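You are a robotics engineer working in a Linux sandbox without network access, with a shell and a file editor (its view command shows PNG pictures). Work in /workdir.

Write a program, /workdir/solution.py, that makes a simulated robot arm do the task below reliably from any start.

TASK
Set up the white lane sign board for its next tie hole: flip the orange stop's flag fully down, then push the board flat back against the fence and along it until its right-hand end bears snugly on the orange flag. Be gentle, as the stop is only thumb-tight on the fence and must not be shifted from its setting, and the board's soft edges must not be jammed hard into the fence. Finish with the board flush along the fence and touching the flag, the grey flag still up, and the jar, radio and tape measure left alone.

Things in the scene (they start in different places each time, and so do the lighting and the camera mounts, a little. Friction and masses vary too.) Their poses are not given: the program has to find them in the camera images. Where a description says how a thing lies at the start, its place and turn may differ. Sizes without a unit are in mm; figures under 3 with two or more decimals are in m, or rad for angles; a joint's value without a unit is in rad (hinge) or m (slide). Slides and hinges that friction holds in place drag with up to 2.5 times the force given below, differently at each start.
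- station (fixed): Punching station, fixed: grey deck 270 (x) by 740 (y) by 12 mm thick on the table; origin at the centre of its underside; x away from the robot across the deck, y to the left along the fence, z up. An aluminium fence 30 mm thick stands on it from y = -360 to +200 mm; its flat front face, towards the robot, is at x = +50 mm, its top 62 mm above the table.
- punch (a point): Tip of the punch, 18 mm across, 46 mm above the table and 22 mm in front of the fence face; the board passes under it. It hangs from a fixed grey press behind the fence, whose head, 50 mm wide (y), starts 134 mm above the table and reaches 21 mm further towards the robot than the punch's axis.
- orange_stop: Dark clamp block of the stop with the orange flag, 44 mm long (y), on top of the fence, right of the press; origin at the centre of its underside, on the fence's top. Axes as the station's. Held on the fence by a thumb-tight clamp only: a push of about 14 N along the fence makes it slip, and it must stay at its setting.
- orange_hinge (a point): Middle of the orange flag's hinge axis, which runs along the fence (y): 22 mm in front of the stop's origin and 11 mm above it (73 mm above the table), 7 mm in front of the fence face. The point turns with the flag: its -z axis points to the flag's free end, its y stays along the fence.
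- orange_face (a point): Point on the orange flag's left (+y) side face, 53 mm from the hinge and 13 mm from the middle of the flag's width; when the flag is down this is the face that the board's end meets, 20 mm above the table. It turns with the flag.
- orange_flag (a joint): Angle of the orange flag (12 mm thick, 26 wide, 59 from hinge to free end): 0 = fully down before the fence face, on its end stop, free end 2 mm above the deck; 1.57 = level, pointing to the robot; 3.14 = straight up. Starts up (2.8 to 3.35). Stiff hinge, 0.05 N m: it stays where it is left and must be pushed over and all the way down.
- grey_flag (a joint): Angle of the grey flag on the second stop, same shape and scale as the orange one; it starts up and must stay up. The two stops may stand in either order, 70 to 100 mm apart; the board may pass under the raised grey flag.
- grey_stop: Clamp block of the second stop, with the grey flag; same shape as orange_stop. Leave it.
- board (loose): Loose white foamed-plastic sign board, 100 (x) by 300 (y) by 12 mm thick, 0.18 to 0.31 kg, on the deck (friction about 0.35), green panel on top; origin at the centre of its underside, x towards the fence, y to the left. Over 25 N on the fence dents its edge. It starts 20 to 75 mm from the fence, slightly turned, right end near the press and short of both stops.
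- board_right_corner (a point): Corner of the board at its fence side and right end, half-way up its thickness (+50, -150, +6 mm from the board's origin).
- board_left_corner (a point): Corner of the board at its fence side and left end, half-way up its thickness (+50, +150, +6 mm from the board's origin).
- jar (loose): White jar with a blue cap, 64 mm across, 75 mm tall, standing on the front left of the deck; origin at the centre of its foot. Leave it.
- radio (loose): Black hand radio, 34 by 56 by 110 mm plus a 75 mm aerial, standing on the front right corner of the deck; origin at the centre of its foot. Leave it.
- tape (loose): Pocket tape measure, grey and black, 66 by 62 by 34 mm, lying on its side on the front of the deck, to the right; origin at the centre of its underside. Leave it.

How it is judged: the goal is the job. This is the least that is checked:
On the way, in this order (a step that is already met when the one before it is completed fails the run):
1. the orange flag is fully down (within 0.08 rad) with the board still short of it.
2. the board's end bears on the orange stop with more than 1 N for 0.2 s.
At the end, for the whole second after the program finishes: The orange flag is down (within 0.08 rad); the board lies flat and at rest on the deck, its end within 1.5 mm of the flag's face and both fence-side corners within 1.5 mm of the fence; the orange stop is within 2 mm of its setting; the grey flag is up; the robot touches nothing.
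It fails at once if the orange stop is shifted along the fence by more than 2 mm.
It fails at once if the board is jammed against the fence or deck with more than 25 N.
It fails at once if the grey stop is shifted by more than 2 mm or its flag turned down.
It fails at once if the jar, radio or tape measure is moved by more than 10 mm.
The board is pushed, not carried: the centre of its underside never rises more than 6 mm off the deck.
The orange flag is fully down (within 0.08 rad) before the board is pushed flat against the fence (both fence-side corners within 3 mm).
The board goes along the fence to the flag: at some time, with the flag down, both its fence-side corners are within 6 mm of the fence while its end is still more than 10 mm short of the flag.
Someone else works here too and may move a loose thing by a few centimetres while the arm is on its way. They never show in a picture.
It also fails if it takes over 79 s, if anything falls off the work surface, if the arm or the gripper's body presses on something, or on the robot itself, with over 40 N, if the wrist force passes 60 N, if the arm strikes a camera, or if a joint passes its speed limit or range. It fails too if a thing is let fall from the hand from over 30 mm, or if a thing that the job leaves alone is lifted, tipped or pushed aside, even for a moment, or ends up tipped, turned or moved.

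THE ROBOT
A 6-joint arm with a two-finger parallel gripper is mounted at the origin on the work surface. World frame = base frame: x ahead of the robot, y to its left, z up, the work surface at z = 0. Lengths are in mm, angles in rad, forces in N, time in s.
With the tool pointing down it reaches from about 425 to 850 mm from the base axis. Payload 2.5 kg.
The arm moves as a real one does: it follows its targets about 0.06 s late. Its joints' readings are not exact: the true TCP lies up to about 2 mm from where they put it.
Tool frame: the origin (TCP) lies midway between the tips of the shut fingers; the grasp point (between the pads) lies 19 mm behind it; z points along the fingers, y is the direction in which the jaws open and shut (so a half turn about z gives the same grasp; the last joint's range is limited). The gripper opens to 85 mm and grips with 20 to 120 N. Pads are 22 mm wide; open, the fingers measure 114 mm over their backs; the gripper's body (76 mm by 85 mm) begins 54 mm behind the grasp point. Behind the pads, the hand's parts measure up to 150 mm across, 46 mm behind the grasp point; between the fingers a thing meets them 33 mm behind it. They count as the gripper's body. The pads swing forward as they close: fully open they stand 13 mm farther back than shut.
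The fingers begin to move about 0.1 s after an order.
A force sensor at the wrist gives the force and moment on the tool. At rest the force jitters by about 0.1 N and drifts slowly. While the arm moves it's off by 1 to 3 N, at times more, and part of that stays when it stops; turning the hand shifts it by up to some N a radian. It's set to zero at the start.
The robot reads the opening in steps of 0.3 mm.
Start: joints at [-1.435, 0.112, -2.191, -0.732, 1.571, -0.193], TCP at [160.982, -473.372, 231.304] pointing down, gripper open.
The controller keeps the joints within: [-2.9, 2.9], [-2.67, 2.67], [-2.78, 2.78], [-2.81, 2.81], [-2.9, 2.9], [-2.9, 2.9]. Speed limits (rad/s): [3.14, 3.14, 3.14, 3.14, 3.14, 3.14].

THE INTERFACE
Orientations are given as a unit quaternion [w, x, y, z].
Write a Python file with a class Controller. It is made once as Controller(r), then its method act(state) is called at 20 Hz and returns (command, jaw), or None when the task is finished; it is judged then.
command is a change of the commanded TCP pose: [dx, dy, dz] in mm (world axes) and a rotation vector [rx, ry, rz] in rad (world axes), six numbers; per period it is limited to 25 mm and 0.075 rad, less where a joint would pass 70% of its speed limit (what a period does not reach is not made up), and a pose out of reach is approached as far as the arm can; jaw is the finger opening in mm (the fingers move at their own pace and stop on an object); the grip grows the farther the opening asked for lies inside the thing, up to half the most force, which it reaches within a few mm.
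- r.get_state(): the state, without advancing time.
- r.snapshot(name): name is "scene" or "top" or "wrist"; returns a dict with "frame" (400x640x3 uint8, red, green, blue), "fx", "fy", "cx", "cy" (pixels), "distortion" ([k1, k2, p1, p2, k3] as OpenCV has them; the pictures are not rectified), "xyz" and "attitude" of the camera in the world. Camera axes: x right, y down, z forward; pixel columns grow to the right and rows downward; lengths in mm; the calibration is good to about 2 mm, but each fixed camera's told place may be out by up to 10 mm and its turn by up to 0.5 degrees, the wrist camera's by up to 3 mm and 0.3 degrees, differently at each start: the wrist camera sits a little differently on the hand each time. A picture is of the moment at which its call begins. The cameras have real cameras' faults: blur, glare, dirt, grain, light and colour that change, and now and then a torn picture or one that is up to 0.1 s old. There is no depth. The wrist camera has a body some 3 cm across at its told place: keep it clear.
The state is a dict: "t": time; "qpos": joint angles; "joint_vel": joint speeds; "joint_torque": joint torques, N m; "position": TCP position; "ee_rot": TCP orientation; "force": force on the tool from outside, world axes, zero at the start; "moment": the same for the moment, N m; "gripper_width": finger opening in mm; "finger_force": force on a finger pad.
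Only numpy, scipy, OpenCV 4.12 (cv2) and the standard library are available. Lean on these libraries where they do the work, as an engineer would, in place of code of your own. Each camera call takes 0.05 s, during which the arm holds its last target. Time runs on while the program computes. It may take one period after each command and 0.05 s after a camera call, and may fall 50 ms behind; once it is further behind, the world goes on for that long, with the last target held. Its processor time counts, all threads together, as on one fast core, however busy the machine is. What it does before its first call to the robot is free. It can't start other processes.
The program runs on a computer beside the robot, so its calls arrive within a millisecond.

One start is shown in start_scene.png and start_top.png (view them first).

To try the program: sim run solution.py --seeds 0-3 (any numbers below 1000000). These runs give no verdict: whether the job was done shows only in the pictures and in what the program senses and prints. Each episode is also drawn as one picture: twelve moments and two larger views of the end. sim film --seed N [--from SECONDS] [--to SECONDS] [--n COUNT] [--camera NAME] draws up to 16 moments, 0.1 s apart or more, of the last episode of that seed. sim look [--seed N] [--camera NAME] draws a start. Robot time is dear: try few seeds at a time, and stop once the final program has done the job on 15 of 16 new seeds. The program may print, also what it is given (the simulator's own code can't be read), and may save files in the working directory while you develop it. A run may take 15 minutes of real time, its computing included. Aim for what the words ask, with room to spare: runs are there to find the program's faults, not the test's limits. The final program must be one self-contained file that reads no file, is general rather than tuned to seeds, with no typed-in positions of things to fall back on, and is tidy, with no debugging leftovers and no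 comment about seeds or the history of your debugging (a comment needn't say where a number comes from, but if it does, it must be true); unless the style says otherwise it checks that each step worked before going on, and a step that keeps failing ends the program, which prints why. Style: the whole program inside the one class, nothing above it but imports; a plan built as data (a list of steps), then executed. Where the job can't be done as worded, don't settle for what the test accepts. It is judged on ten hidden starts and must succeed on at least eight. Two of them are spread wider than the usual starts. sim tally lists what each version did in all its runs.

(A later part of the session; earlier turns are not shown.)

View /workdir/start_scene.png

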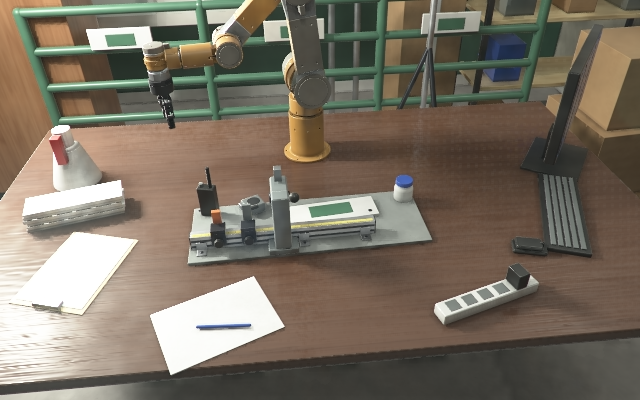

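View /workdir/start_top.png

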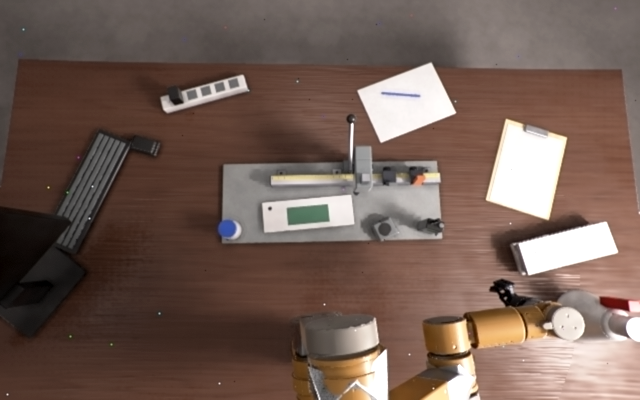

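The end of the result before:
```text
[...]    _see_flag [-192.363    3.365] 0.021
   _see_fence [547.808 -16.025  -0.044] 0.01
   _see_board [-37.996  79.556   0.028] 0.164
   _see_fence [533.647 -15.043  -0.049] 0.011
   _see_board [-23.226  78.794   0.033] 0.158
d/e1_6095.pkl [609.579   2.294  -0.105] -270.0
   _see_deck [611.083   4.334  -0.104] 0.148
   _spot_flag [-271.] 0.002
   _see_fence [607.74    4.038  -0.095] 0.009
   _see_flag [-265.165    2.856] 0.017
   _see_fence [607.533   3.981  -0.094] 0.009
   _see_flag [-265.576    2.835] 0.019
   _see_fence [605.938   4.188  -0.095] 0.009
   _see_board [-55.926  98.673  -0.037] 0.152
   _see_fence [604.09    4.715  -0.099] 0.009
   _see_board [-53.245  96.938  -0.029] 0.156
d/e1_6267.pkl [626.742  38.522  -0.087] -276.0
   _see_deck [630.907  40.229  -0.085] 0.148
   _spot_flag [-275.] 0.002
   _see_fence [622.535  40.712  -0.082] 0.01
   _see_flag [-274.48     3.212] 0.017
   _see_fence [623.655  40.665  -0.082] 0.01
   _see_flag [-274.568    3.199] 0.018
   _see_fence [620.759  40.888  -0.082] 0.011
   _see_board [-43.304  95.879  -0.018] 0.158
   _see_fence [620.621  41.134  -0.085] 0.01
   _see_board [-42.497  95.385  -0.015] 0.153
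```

```bash
cd /workdir; cat > t2.py <<'E'
from t import *
import cv2,u
rows=[]
for f in sorted(glob.glob('d/e1_*')):
    d=pickle.load(open(f,'rb')); c=Controller(Rb())
    c.station=c._see_deck(d['top']); c.station=c._see_fence(d['A'])
    row=[]
    for k in 'AD':
        s=d[k]; b=c._see_board(s); print(f,k,b)
        im=cv2.resize(s['frame'][:260,:,::-1],None,fx=1.5,fy=1.5,interpolation=2)
        P,_=c._outline(c.BOARD_RECTANGLES,8.); P=c._placed(b,P+[0,0,24])
        P=np.vstack([P]+[[[x,y,62] for y in range(-60,200,8)] for x in (50,67,77,80)])
        for p in c._project(s,c._to_world(P)): cv2.circle(im,tuple(np.rint(((p+.5)*1.5-.5)*16).astype(int)),12,(0,0,255),-1,cv2.LINE_AA,4)
        row.append(im)
    rows.append(np.hstack(row))
cv2.imwrite('m.png',np.vstack(rows))
E
python3 t2.py
```

View /workdir/m.png

```text
d/e1_5458.pkl A [-37.989  79.587   0.028]
d/e1_5458.pkl D [-37.017  79.297   0.028]
d/e1_6095.pkl A [-55.932  98.637  -0.036]
d/e1_6095.pkl D [-54.668  97.511  -0.033]
d/e1_6267.pkl A [-43.288  95.883  -0.018]
d/e1_6267.pkl D [-42.327  95.763  -0.018]
```

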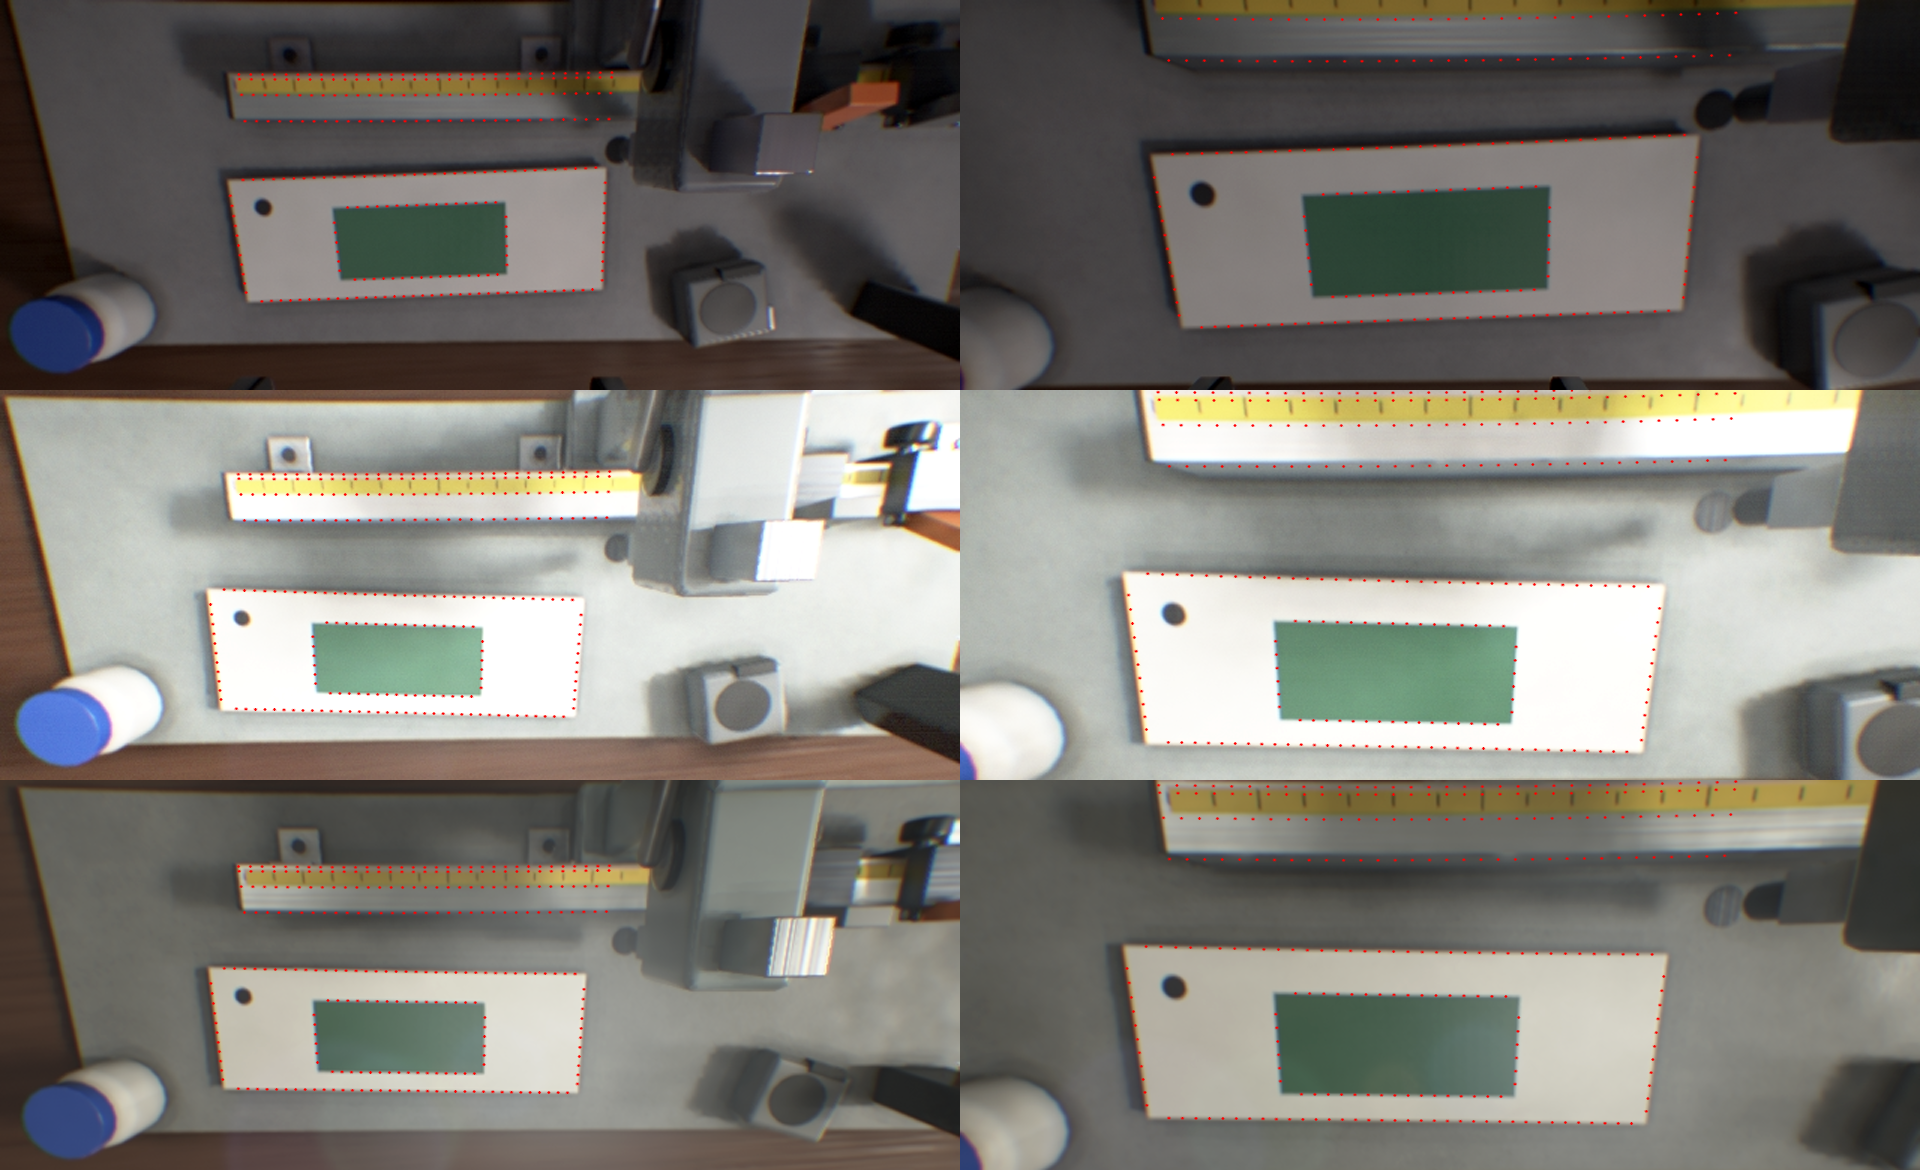

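```bash
cd /workdir; python3 - <<'E'
s=open('solution.py').read()
s=s.replace('''            fit = least_squares(lambda p: np.sum((self._placed(p, points[clear]) - found) * across[clear], axis=1),
                                pose, loss="cauchy", f_scale=cell / 3, x_scale=[1.0, 1.0, 0.01])
            pose = fit.x
        long_sides, ends = np.abs(normals[clear][np.abs(fit.fun) < 0.8 * cell])''','''
            def misfit(p):
                """p: pose, and a small change of size that absorbs the error of the camera's height."""
                errors = np.sum((self._placed(p, points[clear] * (1 + p[3])) - found) * across[clear], axis=1)
                return np.append(errors, 50.0 * p[3])

            fit = least_squares(misfit, np.append(pose, 0.0), loss="cauchy", f_scale=cell / 2,
                                x_scale=[1.0, 1.0, 0.01, 0.01])
            pose = fit.x[:3]
        long_sides, ends = np.abs(normals[clear][np.abs(fit.fun[:-1]) < 0.8 * cell])''')
s=s.replace("TRAVEL_Z, VIEW_Z, HOVER_Z, PUSH_Z = 290.0, 200.0, 55.0, 16.0","TRAVEL_Z, VIEW_Z, HOVER_Z, PUSH_Z = 290.0, 220.0, 55.0, 16.0")
s=s.replace("-42.0","-35.0").replace("above[2] = self.VIEW_Z - 30.0","above[2] = 150.0").replace("self._rise(self.VIEW_Z - 70.0)","self._rise(130.0)")
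open('solution.py','w').write(s)
E
python3 t2.py
cat > dbg_tail.py <<'E'

import pickle
np.set_printoptions(precision=3,suppress=True,linewidth=150)
Base=Controller
class Controller(Base):
    def __init__(s,r):
        s.log=[];s.shots=[];s.step=''
        super().__init__(r)
        def wrap(n,a):
            def f():
                s.step=n; print('%.1f'%s.state['t'],n); yield from a()
            return f
        s.plan=[(n,wrap(n,a),b) for n,a,b in s.plan]
    def _measure(s,cam,see,tol):
        got=[]
        def see2(shot):
            r=see(shot); got.append(r)
            if len(got)==1 or r is None or len(got)>2: s.shots.append((s.state['t'],s.step,see.__name__,shot,s.station,s.hinge,r))
            return r
        try: r=yield from super()._measure(cam,see2,tol)
        except RuntimeError: print('    ',see.__name__,got); raise
        ex=''
        if see.__name__=='_see_board':
            b=s.board; s.board=r; ex='gaps %s flag %.1f'%(s._gaps_to_fence(),s._gap_to_flag()); s.board=b
        if see.__name__!='_see_fence' or len(got)>2 or np.abs(r-s.station)[0]>3: print('    ',see.__name__,r,len(got),ex)
        return r
    def _touch(s,e,d,f,w):
        i=len(s.log)
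        try: yield from super()._touch(e,d,f,w)
        finally:
            L=s.log[i:]; D=s._heading().apply(d); F=np.array([-l['force']@D for l in L]); P=np.array([(s._to_station(l['position'])-e)@d for l in L])
            print('     touch %s: at %.1f base %.1f peak %.1f after %.1f'%(w,P.max(),F[2:6].mean(),F.max(),F[-1]))
    def act(s,st):
        c=super().act(st); s.log.append(dict(st,step=s.step,target=s.target.copy(),station=s.station))
        if c is None: pickle.dump((s.log,s.shots),open('d/run_%d.pkl'%round(s.shots[0][3]['xyz'][0]*100),'wb')); print('log',round(s.shots[0][3]['xyz'][0]*100))
        return c
E
cat solution.py dbg_tail.py > dbg.py; sim run dbg.py --seeds 0
```

```text
d/e1_5458.pkl A [-37.992  78.065   0.028]
d/e1_5458.pkl D [-37.02   77.791   0.028]
d/e1_6095.pkl A [-55.987  98.444  -0.029]
d/e1_6095.pkl D [-54.675  97.692  -0.03 ]
d/e1_6267.pkl A [-43.288  96.994  -0.019]
d/e1_6267.pkl D [-42.329  97.01   -0.019]
seed 0: ran (49.53 s, 1.48 s of it while the program computed)
  peaks (forces smoothed over 0.04 s; joint_speed as a share of its limit): {'wrist_N': 11.39, 'joint_speed': 0.7}
  printed:
    0.0 find station
         _see_deck [611.11    4.122  -0.104] 2 
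         _spot_flag [-269.] 2 
    0.7 find flag
         _see_fence [607.852   3.841  -0.095] 2 
         _see_flag [-265.609    2.845] 2 
    4.0 flip flag
         touch flag's end stop: at 1.2 base 2.5 peak 11.2 after 0.1
    14.4 check flag
         _see_flag [-263.703    0.028] 2 
    16.4 find board
         _see_board [-56.091  98.013  -0.03 ] 2 gaps [60.59  51.637] flag 198.7
    20.5 push to fence
         _see_board [-54.214  96.948  -0.031] 2 gaps [58.9   49.577] flag 197.6
         touch fence: at 2.7 base 1.3 peak 8.9 after 0.9
    31.0 check at fence
         _see_board [-0.167 99.333  0.   ] 2 gaps [0.102 0.232] flag 200.0
    33.1 slide to flag
         _see_board [ 0.857 96.492  0.003] 2 gaps [-1.253 -0.462] flag 197.2
         touch flag: at 0.3 base 1.0 peak 5.4 after -0.1
    46.2 check at flag
         _see_board [  -0.149 -106.398    0.003] 2 gaps [-0.31   0.608] flag -5.7
    done: flag down, board flush with the fence and on the flag
    log 29628
seed 0 drawn, picture: /workdir/pics/film_5_0.png
1 run
```

View /workdir/pics/film_5_0.png

```bash
cd /workdir; cat > pl.py <<'E'
import sys,pickle,numpy as np,cv2
from scipy.spatial.transform import Rotation as R
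from t import *
def plot(tag):
    log,shots=pickle.load(open(f'd/run_{tag}.pkl','rb'))
    S=log[-1]['station']; H=R.from_euler('z',S[2]).inv()
    t=np.array([l['t'] for l in log]); F=H.apply([l['force'] for l in log]); P=H.apply([l['position']-[S[0],S[1],0] for l in log]); E=H.apply([l['position']-l['target'] for l in log])
    return log,shots,t,F,P,E
if __name__=='__main__':
    log,shots,t,F,P,E=plot(sys.argv[1])
    W=1900; im=np.full((900,W,3),255,'u1'); X=t/t[-1]*(W-10)
    for A,y0,k,g in ((F,220,18,2),(P,700,.6,100)):
        for v in np.arange(-6,7)*g:
            if abs(v*k)<230: cv2.line(im,(0,int(y0-v*k)),(W,int(y0-v*k)),(220,220,220)); cv2.putText(im,str(v),(0,int(y0-v*k)),0,.4,(0,0,0))
        for i,c in enumerate([(0,0,255),(0,160,0),(255,0,0)]): cv2.polylines(im,[np.c_[X,y0-A[:,i]*k].astype('i4')],False,c)
    cv2.polylines(im,[np.c_[X,220-np.array([l['finger_force'] for l in log])*18].astype('i4')],False,(0,0,0))
    for s in range(0,int(t[-1]),2): cv2.putText(im,str(s),(int(s/t[-1]*(W-10)),460),0,.4,(0,0,0))
    cv2.imwrite('m.png',im)
    ims=[]
    for tt,step,name,s,S,hinge,r in shots:
        if name in('_see_fence','_see_deck') and r is not None: continue
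        c=Controller(Rb()); c.station=S; im=s['frame'][...,::-1].copy(); P=[]
        if r is not None and name=='_see_board':
            P=c._placed(r,c._outline(c.BOARD_RECTANGLES,12.)[0]+[0,0,24]); P=np.vstack([P,[[72,y,62] for y in range(-360,200,12)]])
        if r is not None and name=='_see_flag':
            import itertools; P=c._on_flag(*r,list(itertools.product(c.FLAG_REACH,(-6,6),(-13,13))))
        if len(P):
            for p in c._project(s,c._to_world(P)): cv2.circle(im,tuple(np.rint(p*16).astype(int)),12,(255,0,0),-1,cv2.LINE_AA,4)
        cv2.putText(im,'%.1f %s %s'%(tt,step,r),(5,390),0,.5,(0,255,255)); ims.append(im)
    ims=ims[-12:]
    while len(ims)%3: ims.append(ims[0]*0)
    cv2.imwrite('m2.png',np.vstack([np.hstack(ims[i:i+3]) for i in range(0,len(ims),3)]))
E
python3 pl.py 29628
```

View /workdir/m.png

View /workdir/m2.png

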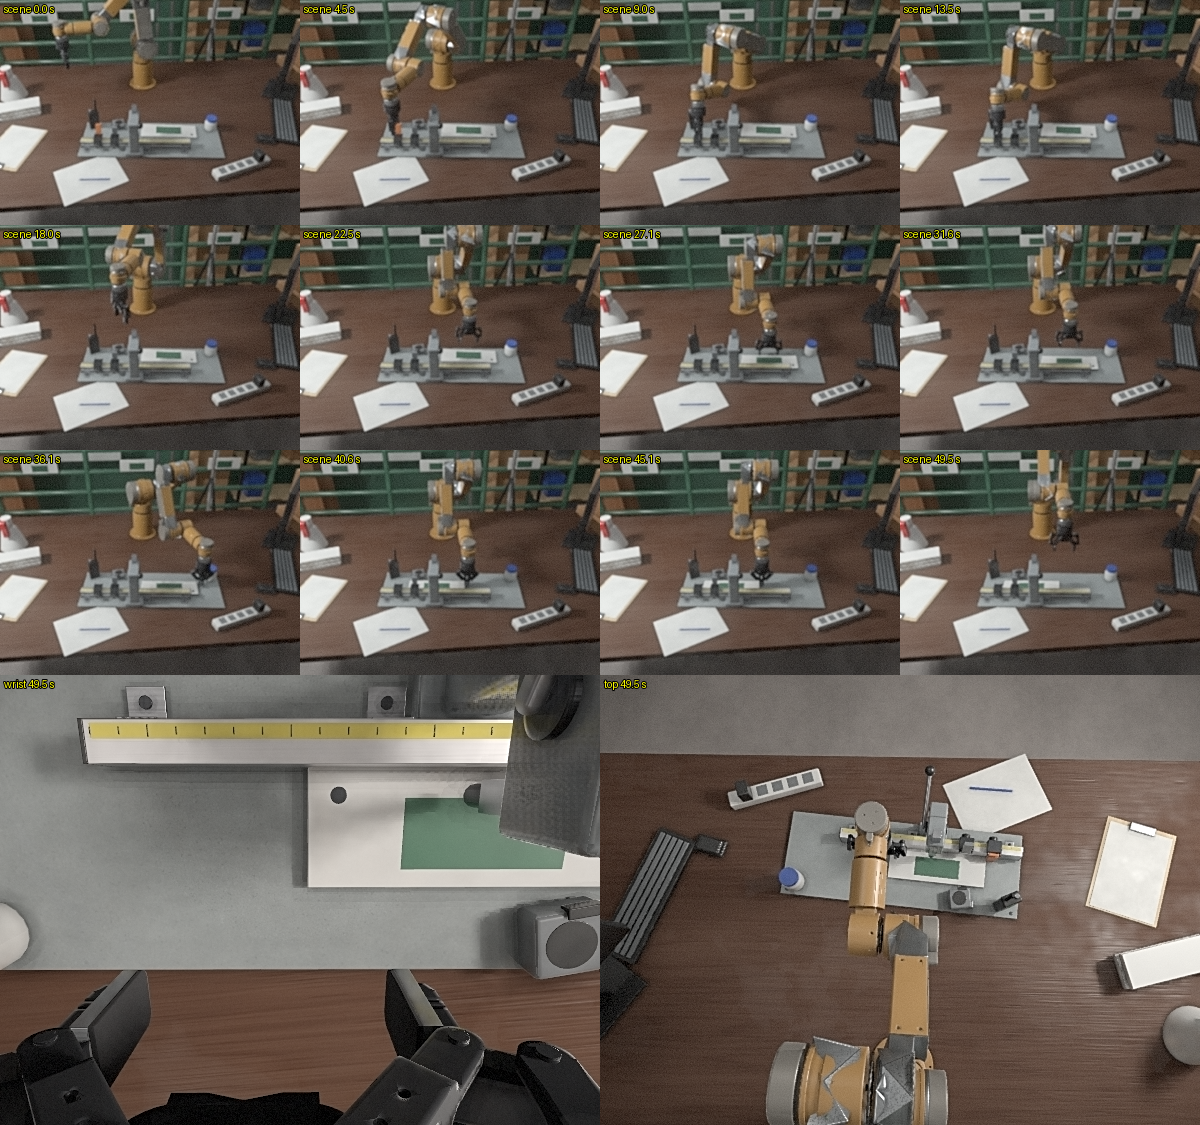

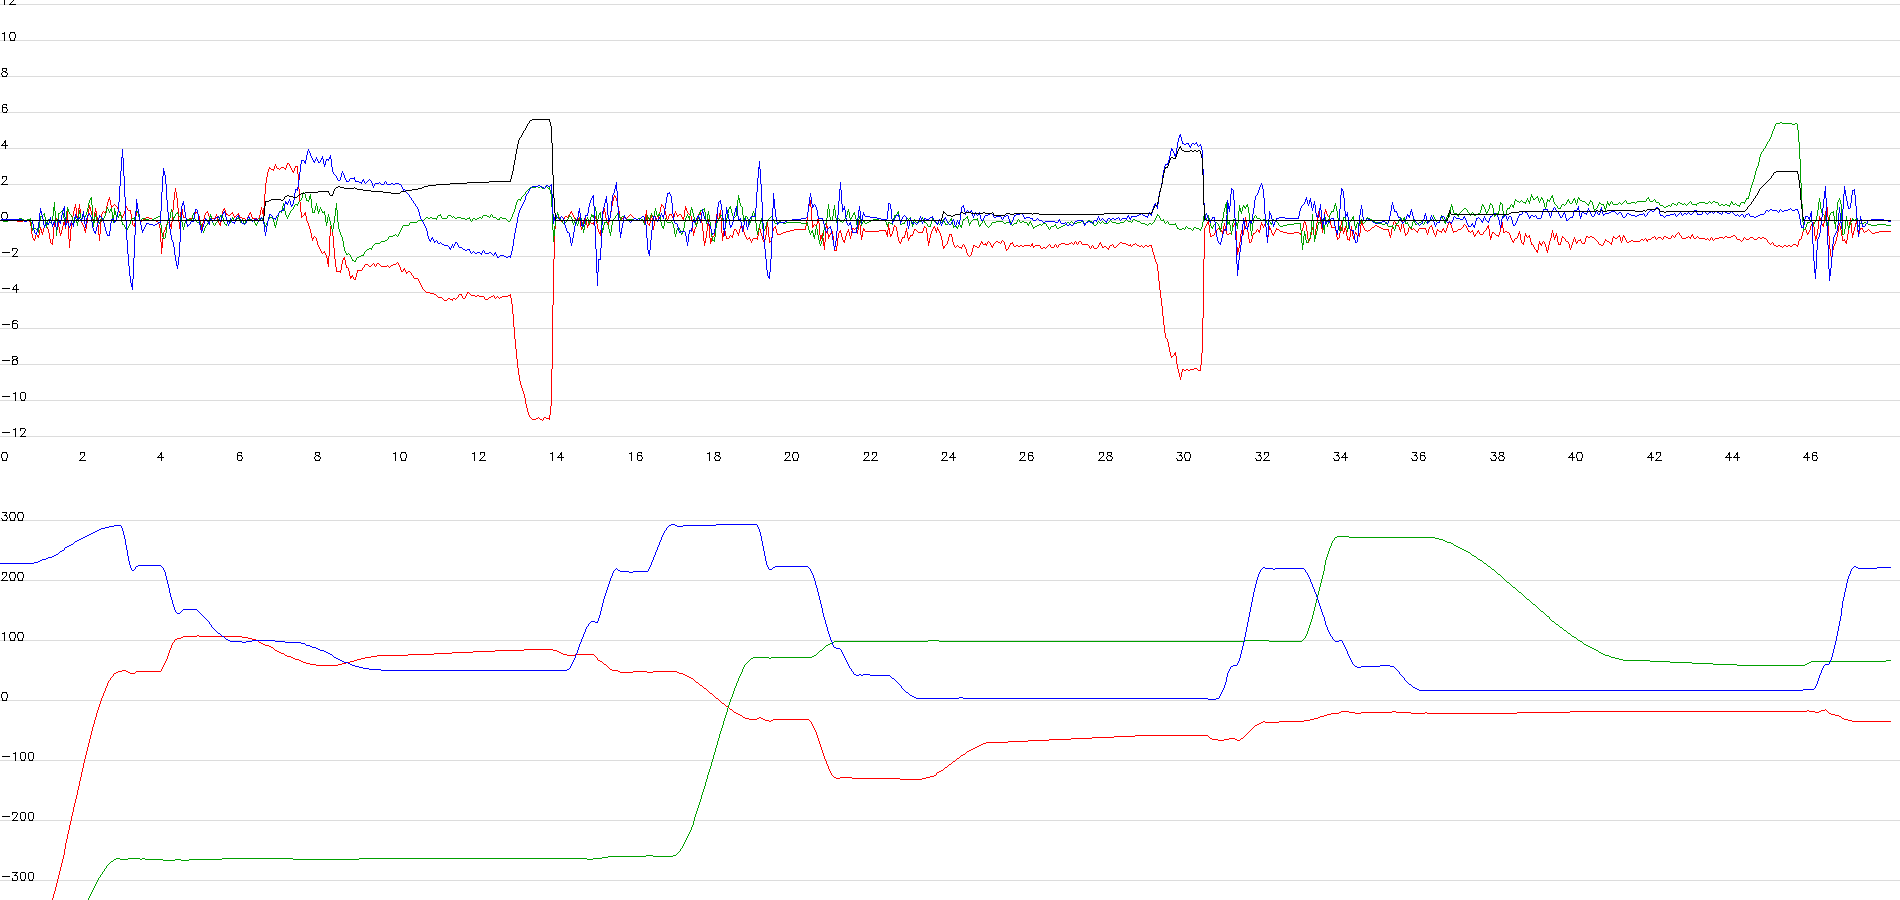

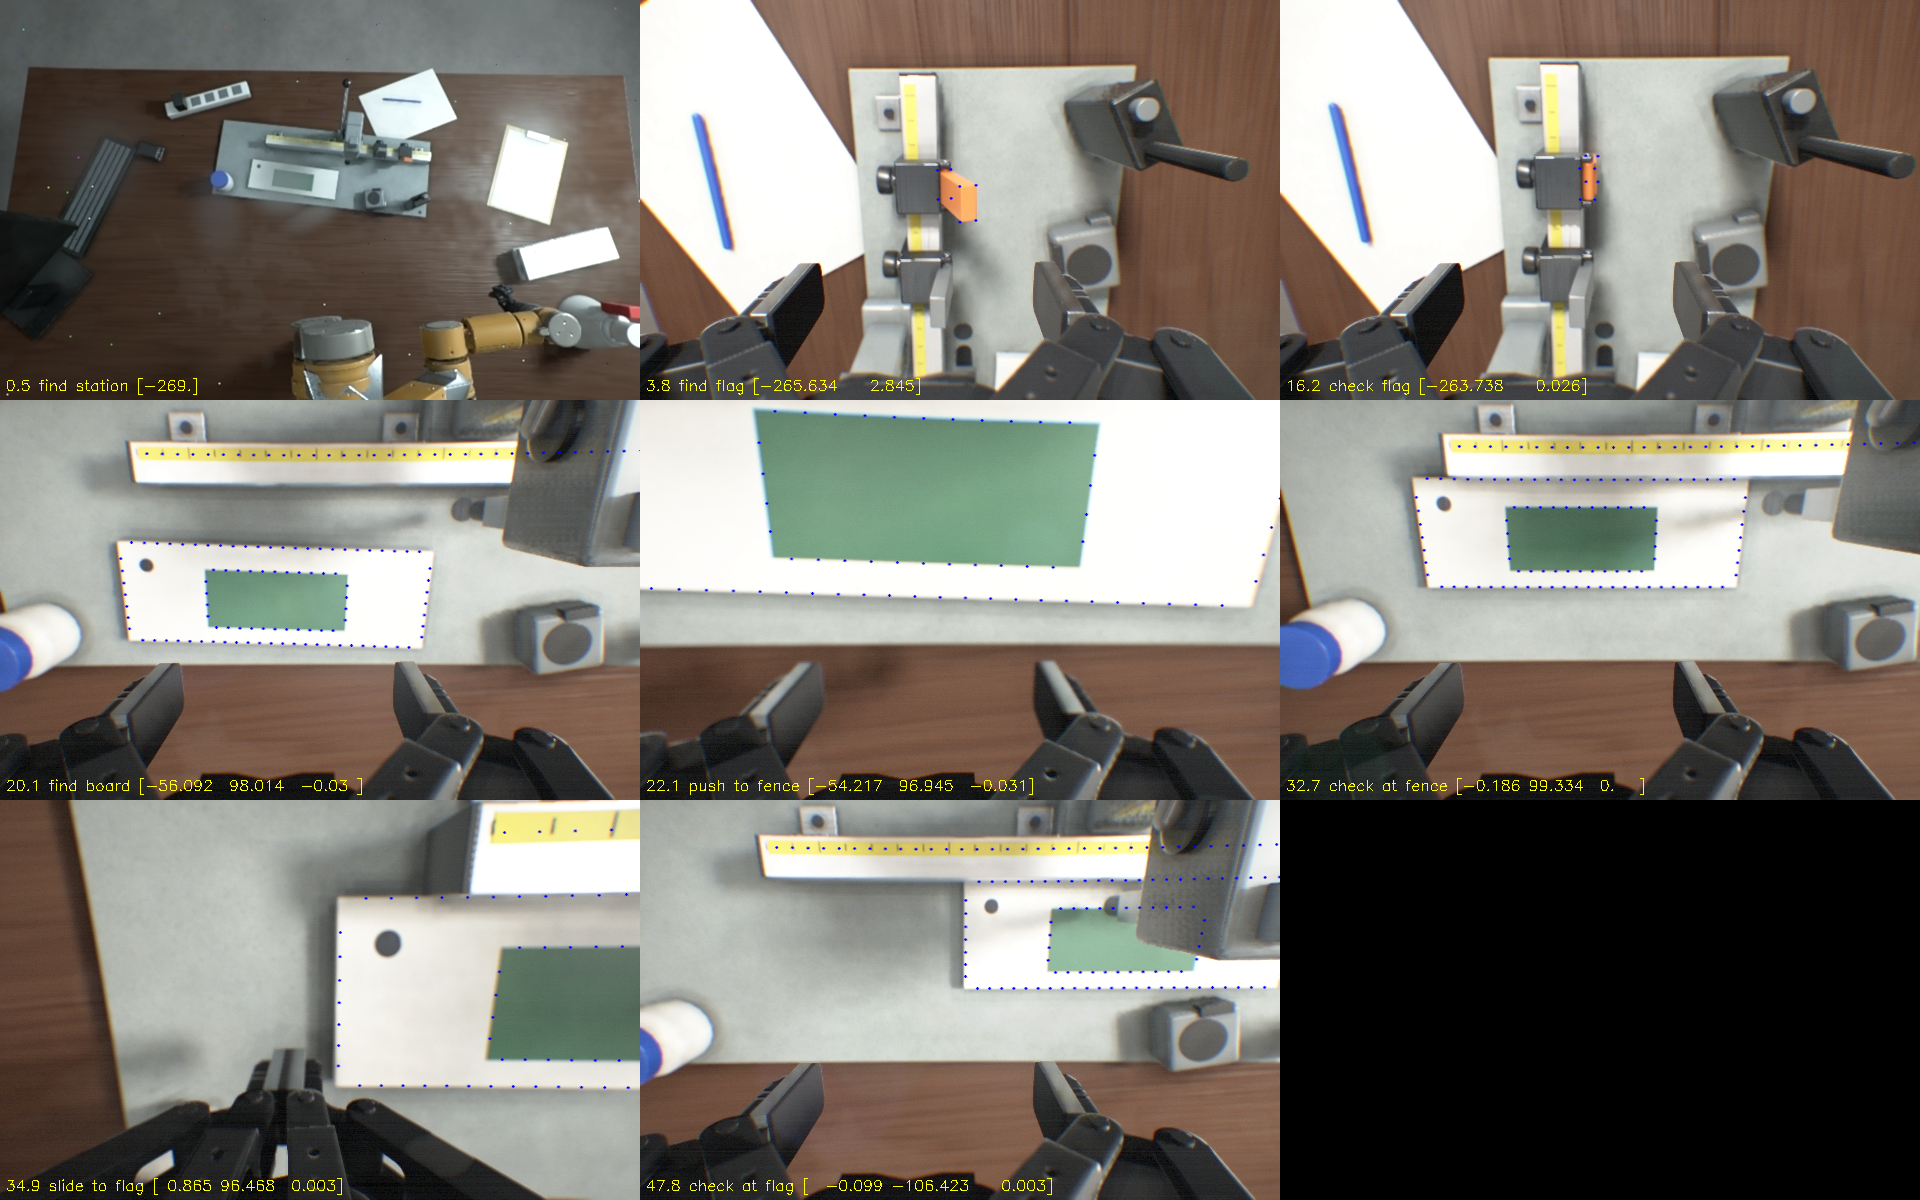

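```bash
cd /workdir; python3 - <<'E'
from pl import *
log,shots,t,F,P,E=plot(29628)
V=np.abs([l['joint_vel'] for l in log])
for i in np.where(V.max(1)>1.5)[0]: print(t[i],log[i]['step'],V[i].round(1))
print(np.array([l['qpos'] for l in log]).min(0),np.array([l['qpos'] for l in log]).max(0))
import re
s=open('solution.py').read()
def rep(a,b):
    global s
    assert s.count(a)==1,(a,s.count(a)); s=s.replace(a,b)
def between(a,b,new):
    global s
    i=s.index(a); j=s.index(b,i); s=s[:i]+new+s[j:]
between("    # Heights of the TCP","    # Checks.",'''    # Where the TCP goes to look (x, y), its heights (travel, view) and the fingertips' (hover, push).
    FLAG_VIEW, BOARD_VIEW = (15.0, -250.0), (-35.0, 70.0)
    TRAVEL_Z, VIEW_Z, HOVER_Z, PUSH_Z = 290.0, 220.0, 36.0, 16.0

    # Motion and touch.
    PERIOD = 0.05
    FAST, CAREFUL, PUSHING, LANDING, CREEP = 320.0, 70.0, 65.0, 22.0, 3.5
    TURNING, ACCELERATION = 1.1, 900.0
    BUMP_FORCE, LANDING_FORCE = 10.0, 4.0
    FLAG_FORCE, FENCE_FORCE, STOP_FORCE = 8.0, 6.0, 4.0
    TOUCH_WINDOW = 8.0                          # a hard contact is sought this far around its expected place
    LANDING_GAP = 18.0

''')
rep("FLAG_DOWN, FLUSH = 0.06, 1.5","FLAG_DOWN, FLUSH, MOVED = 0.06, 1.5, 10.0")
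between('            ("find flag", self','            ("push to fence"','''            ("go to stops", self._go_to_stops, "find station"),
            ("find flag", self._find_flag, "find flag"),
            ("flip flag", self._flip_flag, "find flag"),
            ("check flag", self._check_flag, "find flag"),
            ("go to board", self._go_to_board, "go to board"),
            ("find board", self._find_board, "find board"),
''')
between("    def _find_station(self):","    def _flip_flag",'''    def _find_station(self):
        self.station = yield from self._measure("top", self._see_deck, (3.0, 3.0, 0.01))

    def _go_to_stops(self):
        yield from self._move([*self.FLAG_VIEW, self.TRAVEL_Z], self._attitude(self.FLIP_YAW), self.FAST)
        yield from self._move([*self.FLAG_VIEW, self.VIEW_Z], self._attitude(self.FLIP_YAW), self.FAST)
        yield from self._settle()
        self.station = yield from self._measure("wrist", self._see_deck_close, (2.0, 2.0, 0.01))

    def _find_flag(self):
        flag_y, self.flag_angle = yield from self._look_at_flag()
        if self.hinge is None:
            self.hinge = self._to_world([self.HINGE_X, flag_y, self.HINGE_Z])

''')
rep("self._flip_pose(start), self.CAREFUL, guarded=True)","self._flip_pose(start), self.CAREFUL, self.BUMP_FORCE)")
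rep("for angle in angles], guarded=True)","for angle in angles], self.BUMP_FORCE)")
rep('''        home, attitude = self._flip_pose(0.0)
''','''        home, _ = self._flip_pose(0.0)
''')
between("    def _check_flag(self):","    def _push_to_fence",'''    def _check_flag(self):
        yield from self._find_flag()
        if self.flag_angle > self.FLAG_DOWN:
            raise RuntimeError(f"the flag stands at {self.flag_angle:.2f} rad")

    def _go_to_board(self):
        yield from self._rise(self.TRAVEL_Z)
        yield from self._move([*self.BOARD_VIEW, self.TRAVEL_Z], self._attitude(), self.FAST)

    def _find_board(self):
        yield from self._rise(self.FENCE_Z)
        self.jaw = self.OPEN
        yield from self._move([*self.BOARD_VIEW, self.VIEW_Z], self._attitude(), self.FAST)
        yield from self._settle()
        self.station = yield from self._measure("wrist", self._see_fence, (0.7, 1.0, 0.003))
        self.board = yield from self._measure("wrist", self._see_board, (0.7, 1.5, 0.004))

''')
rep('''        flag_y, self.flag_angle = yield from self._look_at_flag()
''','''        yield from self._rise(160.0)
        yield from self._move([*self.FLAG_VIEW, self.VIEW_Z], self._attitude(self.FLIP_YAW), self.FAST)
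        yield from self._settle()
        self.station = yield from self._measure("wrist", self._see_fence, (1.5, 1.5, 0.006))
        flag_y, self.flag_angle = yield from self._measure("wrist", self._see_flag, (1.5, 0.03))
''')
rep("if not self._near_fence() and self._gap_to_flag() < 12.0:","if max(self._gaps_to_fence()) > 6.0 and self._gap_to_flag() < 10.0:")
between("    def _near_fence","    def _gap_to_flag","")
rep("self.PAD_HALF_WIDE - 12.0","self.PAD_HALF_WIDE - self.LANDING_GAP")
rep("self.PUSHING, guarded=True)","self.PUSHING, self.BUMP_FORCE)")
rep('''        yield from self._look_at_board()
        if max''','''        yield from self._find_board()
        if max''')
between("        start_y = self.board[1]","    def _check_at_flag",'''        start_y = self.board[1] + self.BOARD_HALF_Y + self.PAD_THICK
        end_y = start_y - self._gap_to_flag()
        first_y, last_y = max(start_y, end_y) + self.LANDING_GAP, end_y + self.TOUCH_WINDOW
        yield from self._land([x, first_y, z], self.SHUT)
        ys = first_y + (last_y - first_y) * self._ramp(1.5 * (first_y - last_y) / self.PUSHING)
        backed_y = min(start_y, self.FENCE_Y[1])
        xs = x + drift * np.clip((backed_y - ys) / max(backed_y - last_y, 30.0), 0.0, 1.0)
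        path = [([path_x, path_y, z], self._attitude()) for path_x, path_y in zip(xs, ys)]
        yield from self._follow(path, self.BUMP_FORCE)
        yield from self._touch([xs[-1], end_y, z], [0.0, -1.0, 0.0], self.STOP_FORCE, "flag")

''')
rep("abs(self._gap_to_flag()) > self.TOUCH_WINDOW","abs(self._gap_to_flag()) > self.MOVED")
between("    def _look_at_flag","    def _land","")
between("        yield from self._move(hover + ","    def _flip_pose",'''        yield from self._move(hover + [0.0, 0.0, 70.0], self._attitude(), self.FAST)
        yield from self._move(hover, self._attitude(), 2 * self.CAREFUL, self.BUMP_FORCE)
        yield from self._settle()
        board = yield from self._measure("wrist", self._see_board, (1.5, 2.5, 0.015))
        if np.any(np.abs(board - self.board) > (self.MOVED / 2, self.MOVED, 0.04)):
            raise RuntimeError("the board has been moved")
        yield from self._move(place, self._attitude(), self.LANDING, self.LANDING_FORCE)

''')
rep('''poses, guarded=False):
        """Goes through one pose a period. If guarded, backs off and fails on an unexpected force."""''','''poses, most_force=np.inf):
        """Goes through one pose a period; backs off and fails if the force passes most_force."""''')
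rep("if guarded and load > self.BUMP_FORCE:","if load > most_force:")
rep("speed, guarded=False):","speed, most_force=np.inf):")
rep("self._ramp(seconds)], guarded)","self._ramp(seconds)], most_force)")
rep('''        seconds = 1.5 * max(np.linalg.norm(way) / speed, np.linalg.norm(turn) / self.TURNING)
''','''        length, angle = np.linalg.norm(way), np.linalg.norm(turn)
        seconds = max(1.5 * length / speed, 1.5 * angle / self.TURNING, np.sqrt(6 * length / self.ACCELERATION))
''')
rep("self.CREEP / 3","self.CREEP / 2.5")
rep('''z, frame, x_range, y_range, cell):
        """Pose (x, y, yaw) in the given frame of a flat outline at height z, or None."""''','''z, frame, x_range, y_range, most_yaw, cell):
        """Pose (x, y, yaw) in the given frame of a flat outline at height z, sought within the ranges."""''')
rep('''        xs, ys = np.arange(*x_range, cell), np.arange(*y_range, cell)
''','''        half_x, half_y, _ = np.abs(points).max(axis=0) + 2 * cell
        half_x, half_y = half_x + most_yaw * half_y, half_y + most_yaw * half_x
        xs = np.arange(x_range[0] - half_x, x_range[1] + half_x, cell)
        ys = np.arange(y_range[0] - half_y, y_range[1] + half_y, cell)
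''')
rep("np.radians(np.arange(-21.0, 21.1, 1.0))","np.arange(-most_yaw, most_yaw + 0.01, 0.02)")
between("    def _see_deck(self","    def _see_fence",'''    def _see_deck(self, shot):
        """The station's world pose, sought wherever the arm can reach."""
        return self._find_outline(shot, self.DECK_RECTANGLES, self.DECK_Z, (0.0, 0.0, 0.0),
                                  (425.0, 850.0), (-250.0, 250.0), 0.36, 4.0)

    def _see_deck_close(self, shot):
        """The station's world pose, corrected from the part of the deck that is in view."""
        change = self._find_outline(shot, self.DECK_RECTANGLES, self.DECK_Z, self.station,
                                    (-25.0, 25.0), (-25.0, 25.0), 0.02, 2.0)
        if change is None:
            return None
        return np.append(self._to_world([*change[:2], 0.0])[:2], self.station[2] + change[2])

    def _see_board(self, shot):
        return self._find_outline(shot, self.BOARD_RECTANGLES, self.BOARD_Z, self.station,
                                  (-120.0, 0.0), (-170.0, 200.0), 0.36, 2.0)

''')
rep("np.arange(-30.0, 30.0, cell)","np.arange(-22.0, 22.0, cell)")
between("    def _orange(self","        bearings =",'''    def _see_flag(self, shot):
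        """The flag's y and angle, from fitting a box to the extent of its orange silhouette."""
        space = list(itertools.product((-25.0, 70.0), (self.FENCE_Y[0] + 20.0, -130.0), (self.DECK_Z, 135.0)))
        region = np.zeros(shot["frame"].shape[:2], np.uint8)
        cv2.fillConvexPoly(region, cv2.convexHull(self._project(shot, self._to_world(space)).astype(np.int32)), 1)
        red, green, blue = self._colours(shot)
        vivid = red - green - np.maximum(blue - green, 0.0)
        orange = vivid / (red + green + 20.0)
        column, row = cv2.minMaxLoc(cv2.blur(vivid, (7, 7)), region)[3]
        background, peak = np.median(orange[region > 0]), cv2.blur(orange, (7, 7))[row, column]
        mask = cv2.morphologyEx(region * (orange > background + 0.5 * (peak - background)), cv2.MORPH_OPEN, None)
        if peak < background + 0.05 or not mask[row, column]:
            return None
        labels = cv2.connectedComponents(mask)[1]
        pixels = np.argwhere(labels == labels[row, column])[:, ::-1]
''')
rep("[guess, angle]","[self.FLAG_VIEW[1], angle]")
open('solution.py','w').write(s)
E
python3 - <<'E'
from t import *
for f in sorted(glob.glob('d/e1_*')):
    d=pickle.load(open(f,'rb')); c=Controller(Rb()); print(f)
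    c.station=T(c._see_deck,d['top'])
    for k in 'BC':
        T(c._see_deck_close,d[k]); c.station=T(c._see_fence,d[k]); T(c._see_flag,d[k])
    T(c._see_board,d['A'])
E
cat solution.py dbg_tail.py > dbg.py
```

```text
15.2833 check flag [0.1 0.9 0.1 1.8 0.4 0. ]
15.3333 check flag [0.1 1.  0.3 2.1 0.4 0. ]
15.3833 check flag [0.1 1.  0.5 2.2 0.4 0. ]
15.4333 check flag [0.1 0.8 0.6 2.2 0.4 0. ]
15.4833 check flag [0.1 0.7 0.7 2.2 0.4 0.1]
15.5333 check flag [0.1 0.5 0.8 2.2 0.4 0.1]
15.5833 check flag [0.1 0.4 0.8 1.9 0.3 0.1]
[-1.436  0.088 -2.331 -1.714  1.561 -0.193] [ 0.282  1.132 -1.365 -0.347  1.776  1.161]
d/e1_5458.pkl
   _see_deck [544.733 -13.89   -0.051] 0.193
   _see_deck_close None 0.044
   _see_fence [546.057 -14.274  -0.046] 0.012
   _see_flag [-192.734    3.384] 0.028
   _see_deck_close None 0.043
   _see_fence [546.329 -14.433  -0.044] 0.012
   _see_flag [-193.895    3.364] 0.026
   _see_board [-36.48   78.002   0.028] 0.154
d/e1_6095.pkl
   _see_deck [611.104   4.105  -0.104] 0.182
   _see_deck_close [607.885  10.123  -0.093] 0.041
   _see_fence [607.654   3.798  -0.094] 0.009
   _see_flag [-265.042    2.859] 0.021
   _see_deck_close [607.93    9.766  -0.094] 0.042
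   _see_fence [607.415   3.747  -0.093] 0.009
   _see_flag [-265.515    2.842] 0.02
   _see_board [-57.383  98.688  -0.031] 0.146
d/e1_6267.pkl
   _see_deck [630.968  38.84   -0.084] 0.185
   _see_deck_close [622.652  41.238  -0.082] 0.042
   _see_fence [622.461  39.396  -0.082] 0.01
   _see_flag [-273.243    3.207] 0.021
   _see_deck_close [623.235  40.891  -0.082] 0.042
   _see_fence [623.32   39.314  -0.081] 0.011
   _see_flag [-273.297    3.198] 0.025
   _see_board [-45.926  97.06   -0.019] 0.148
```

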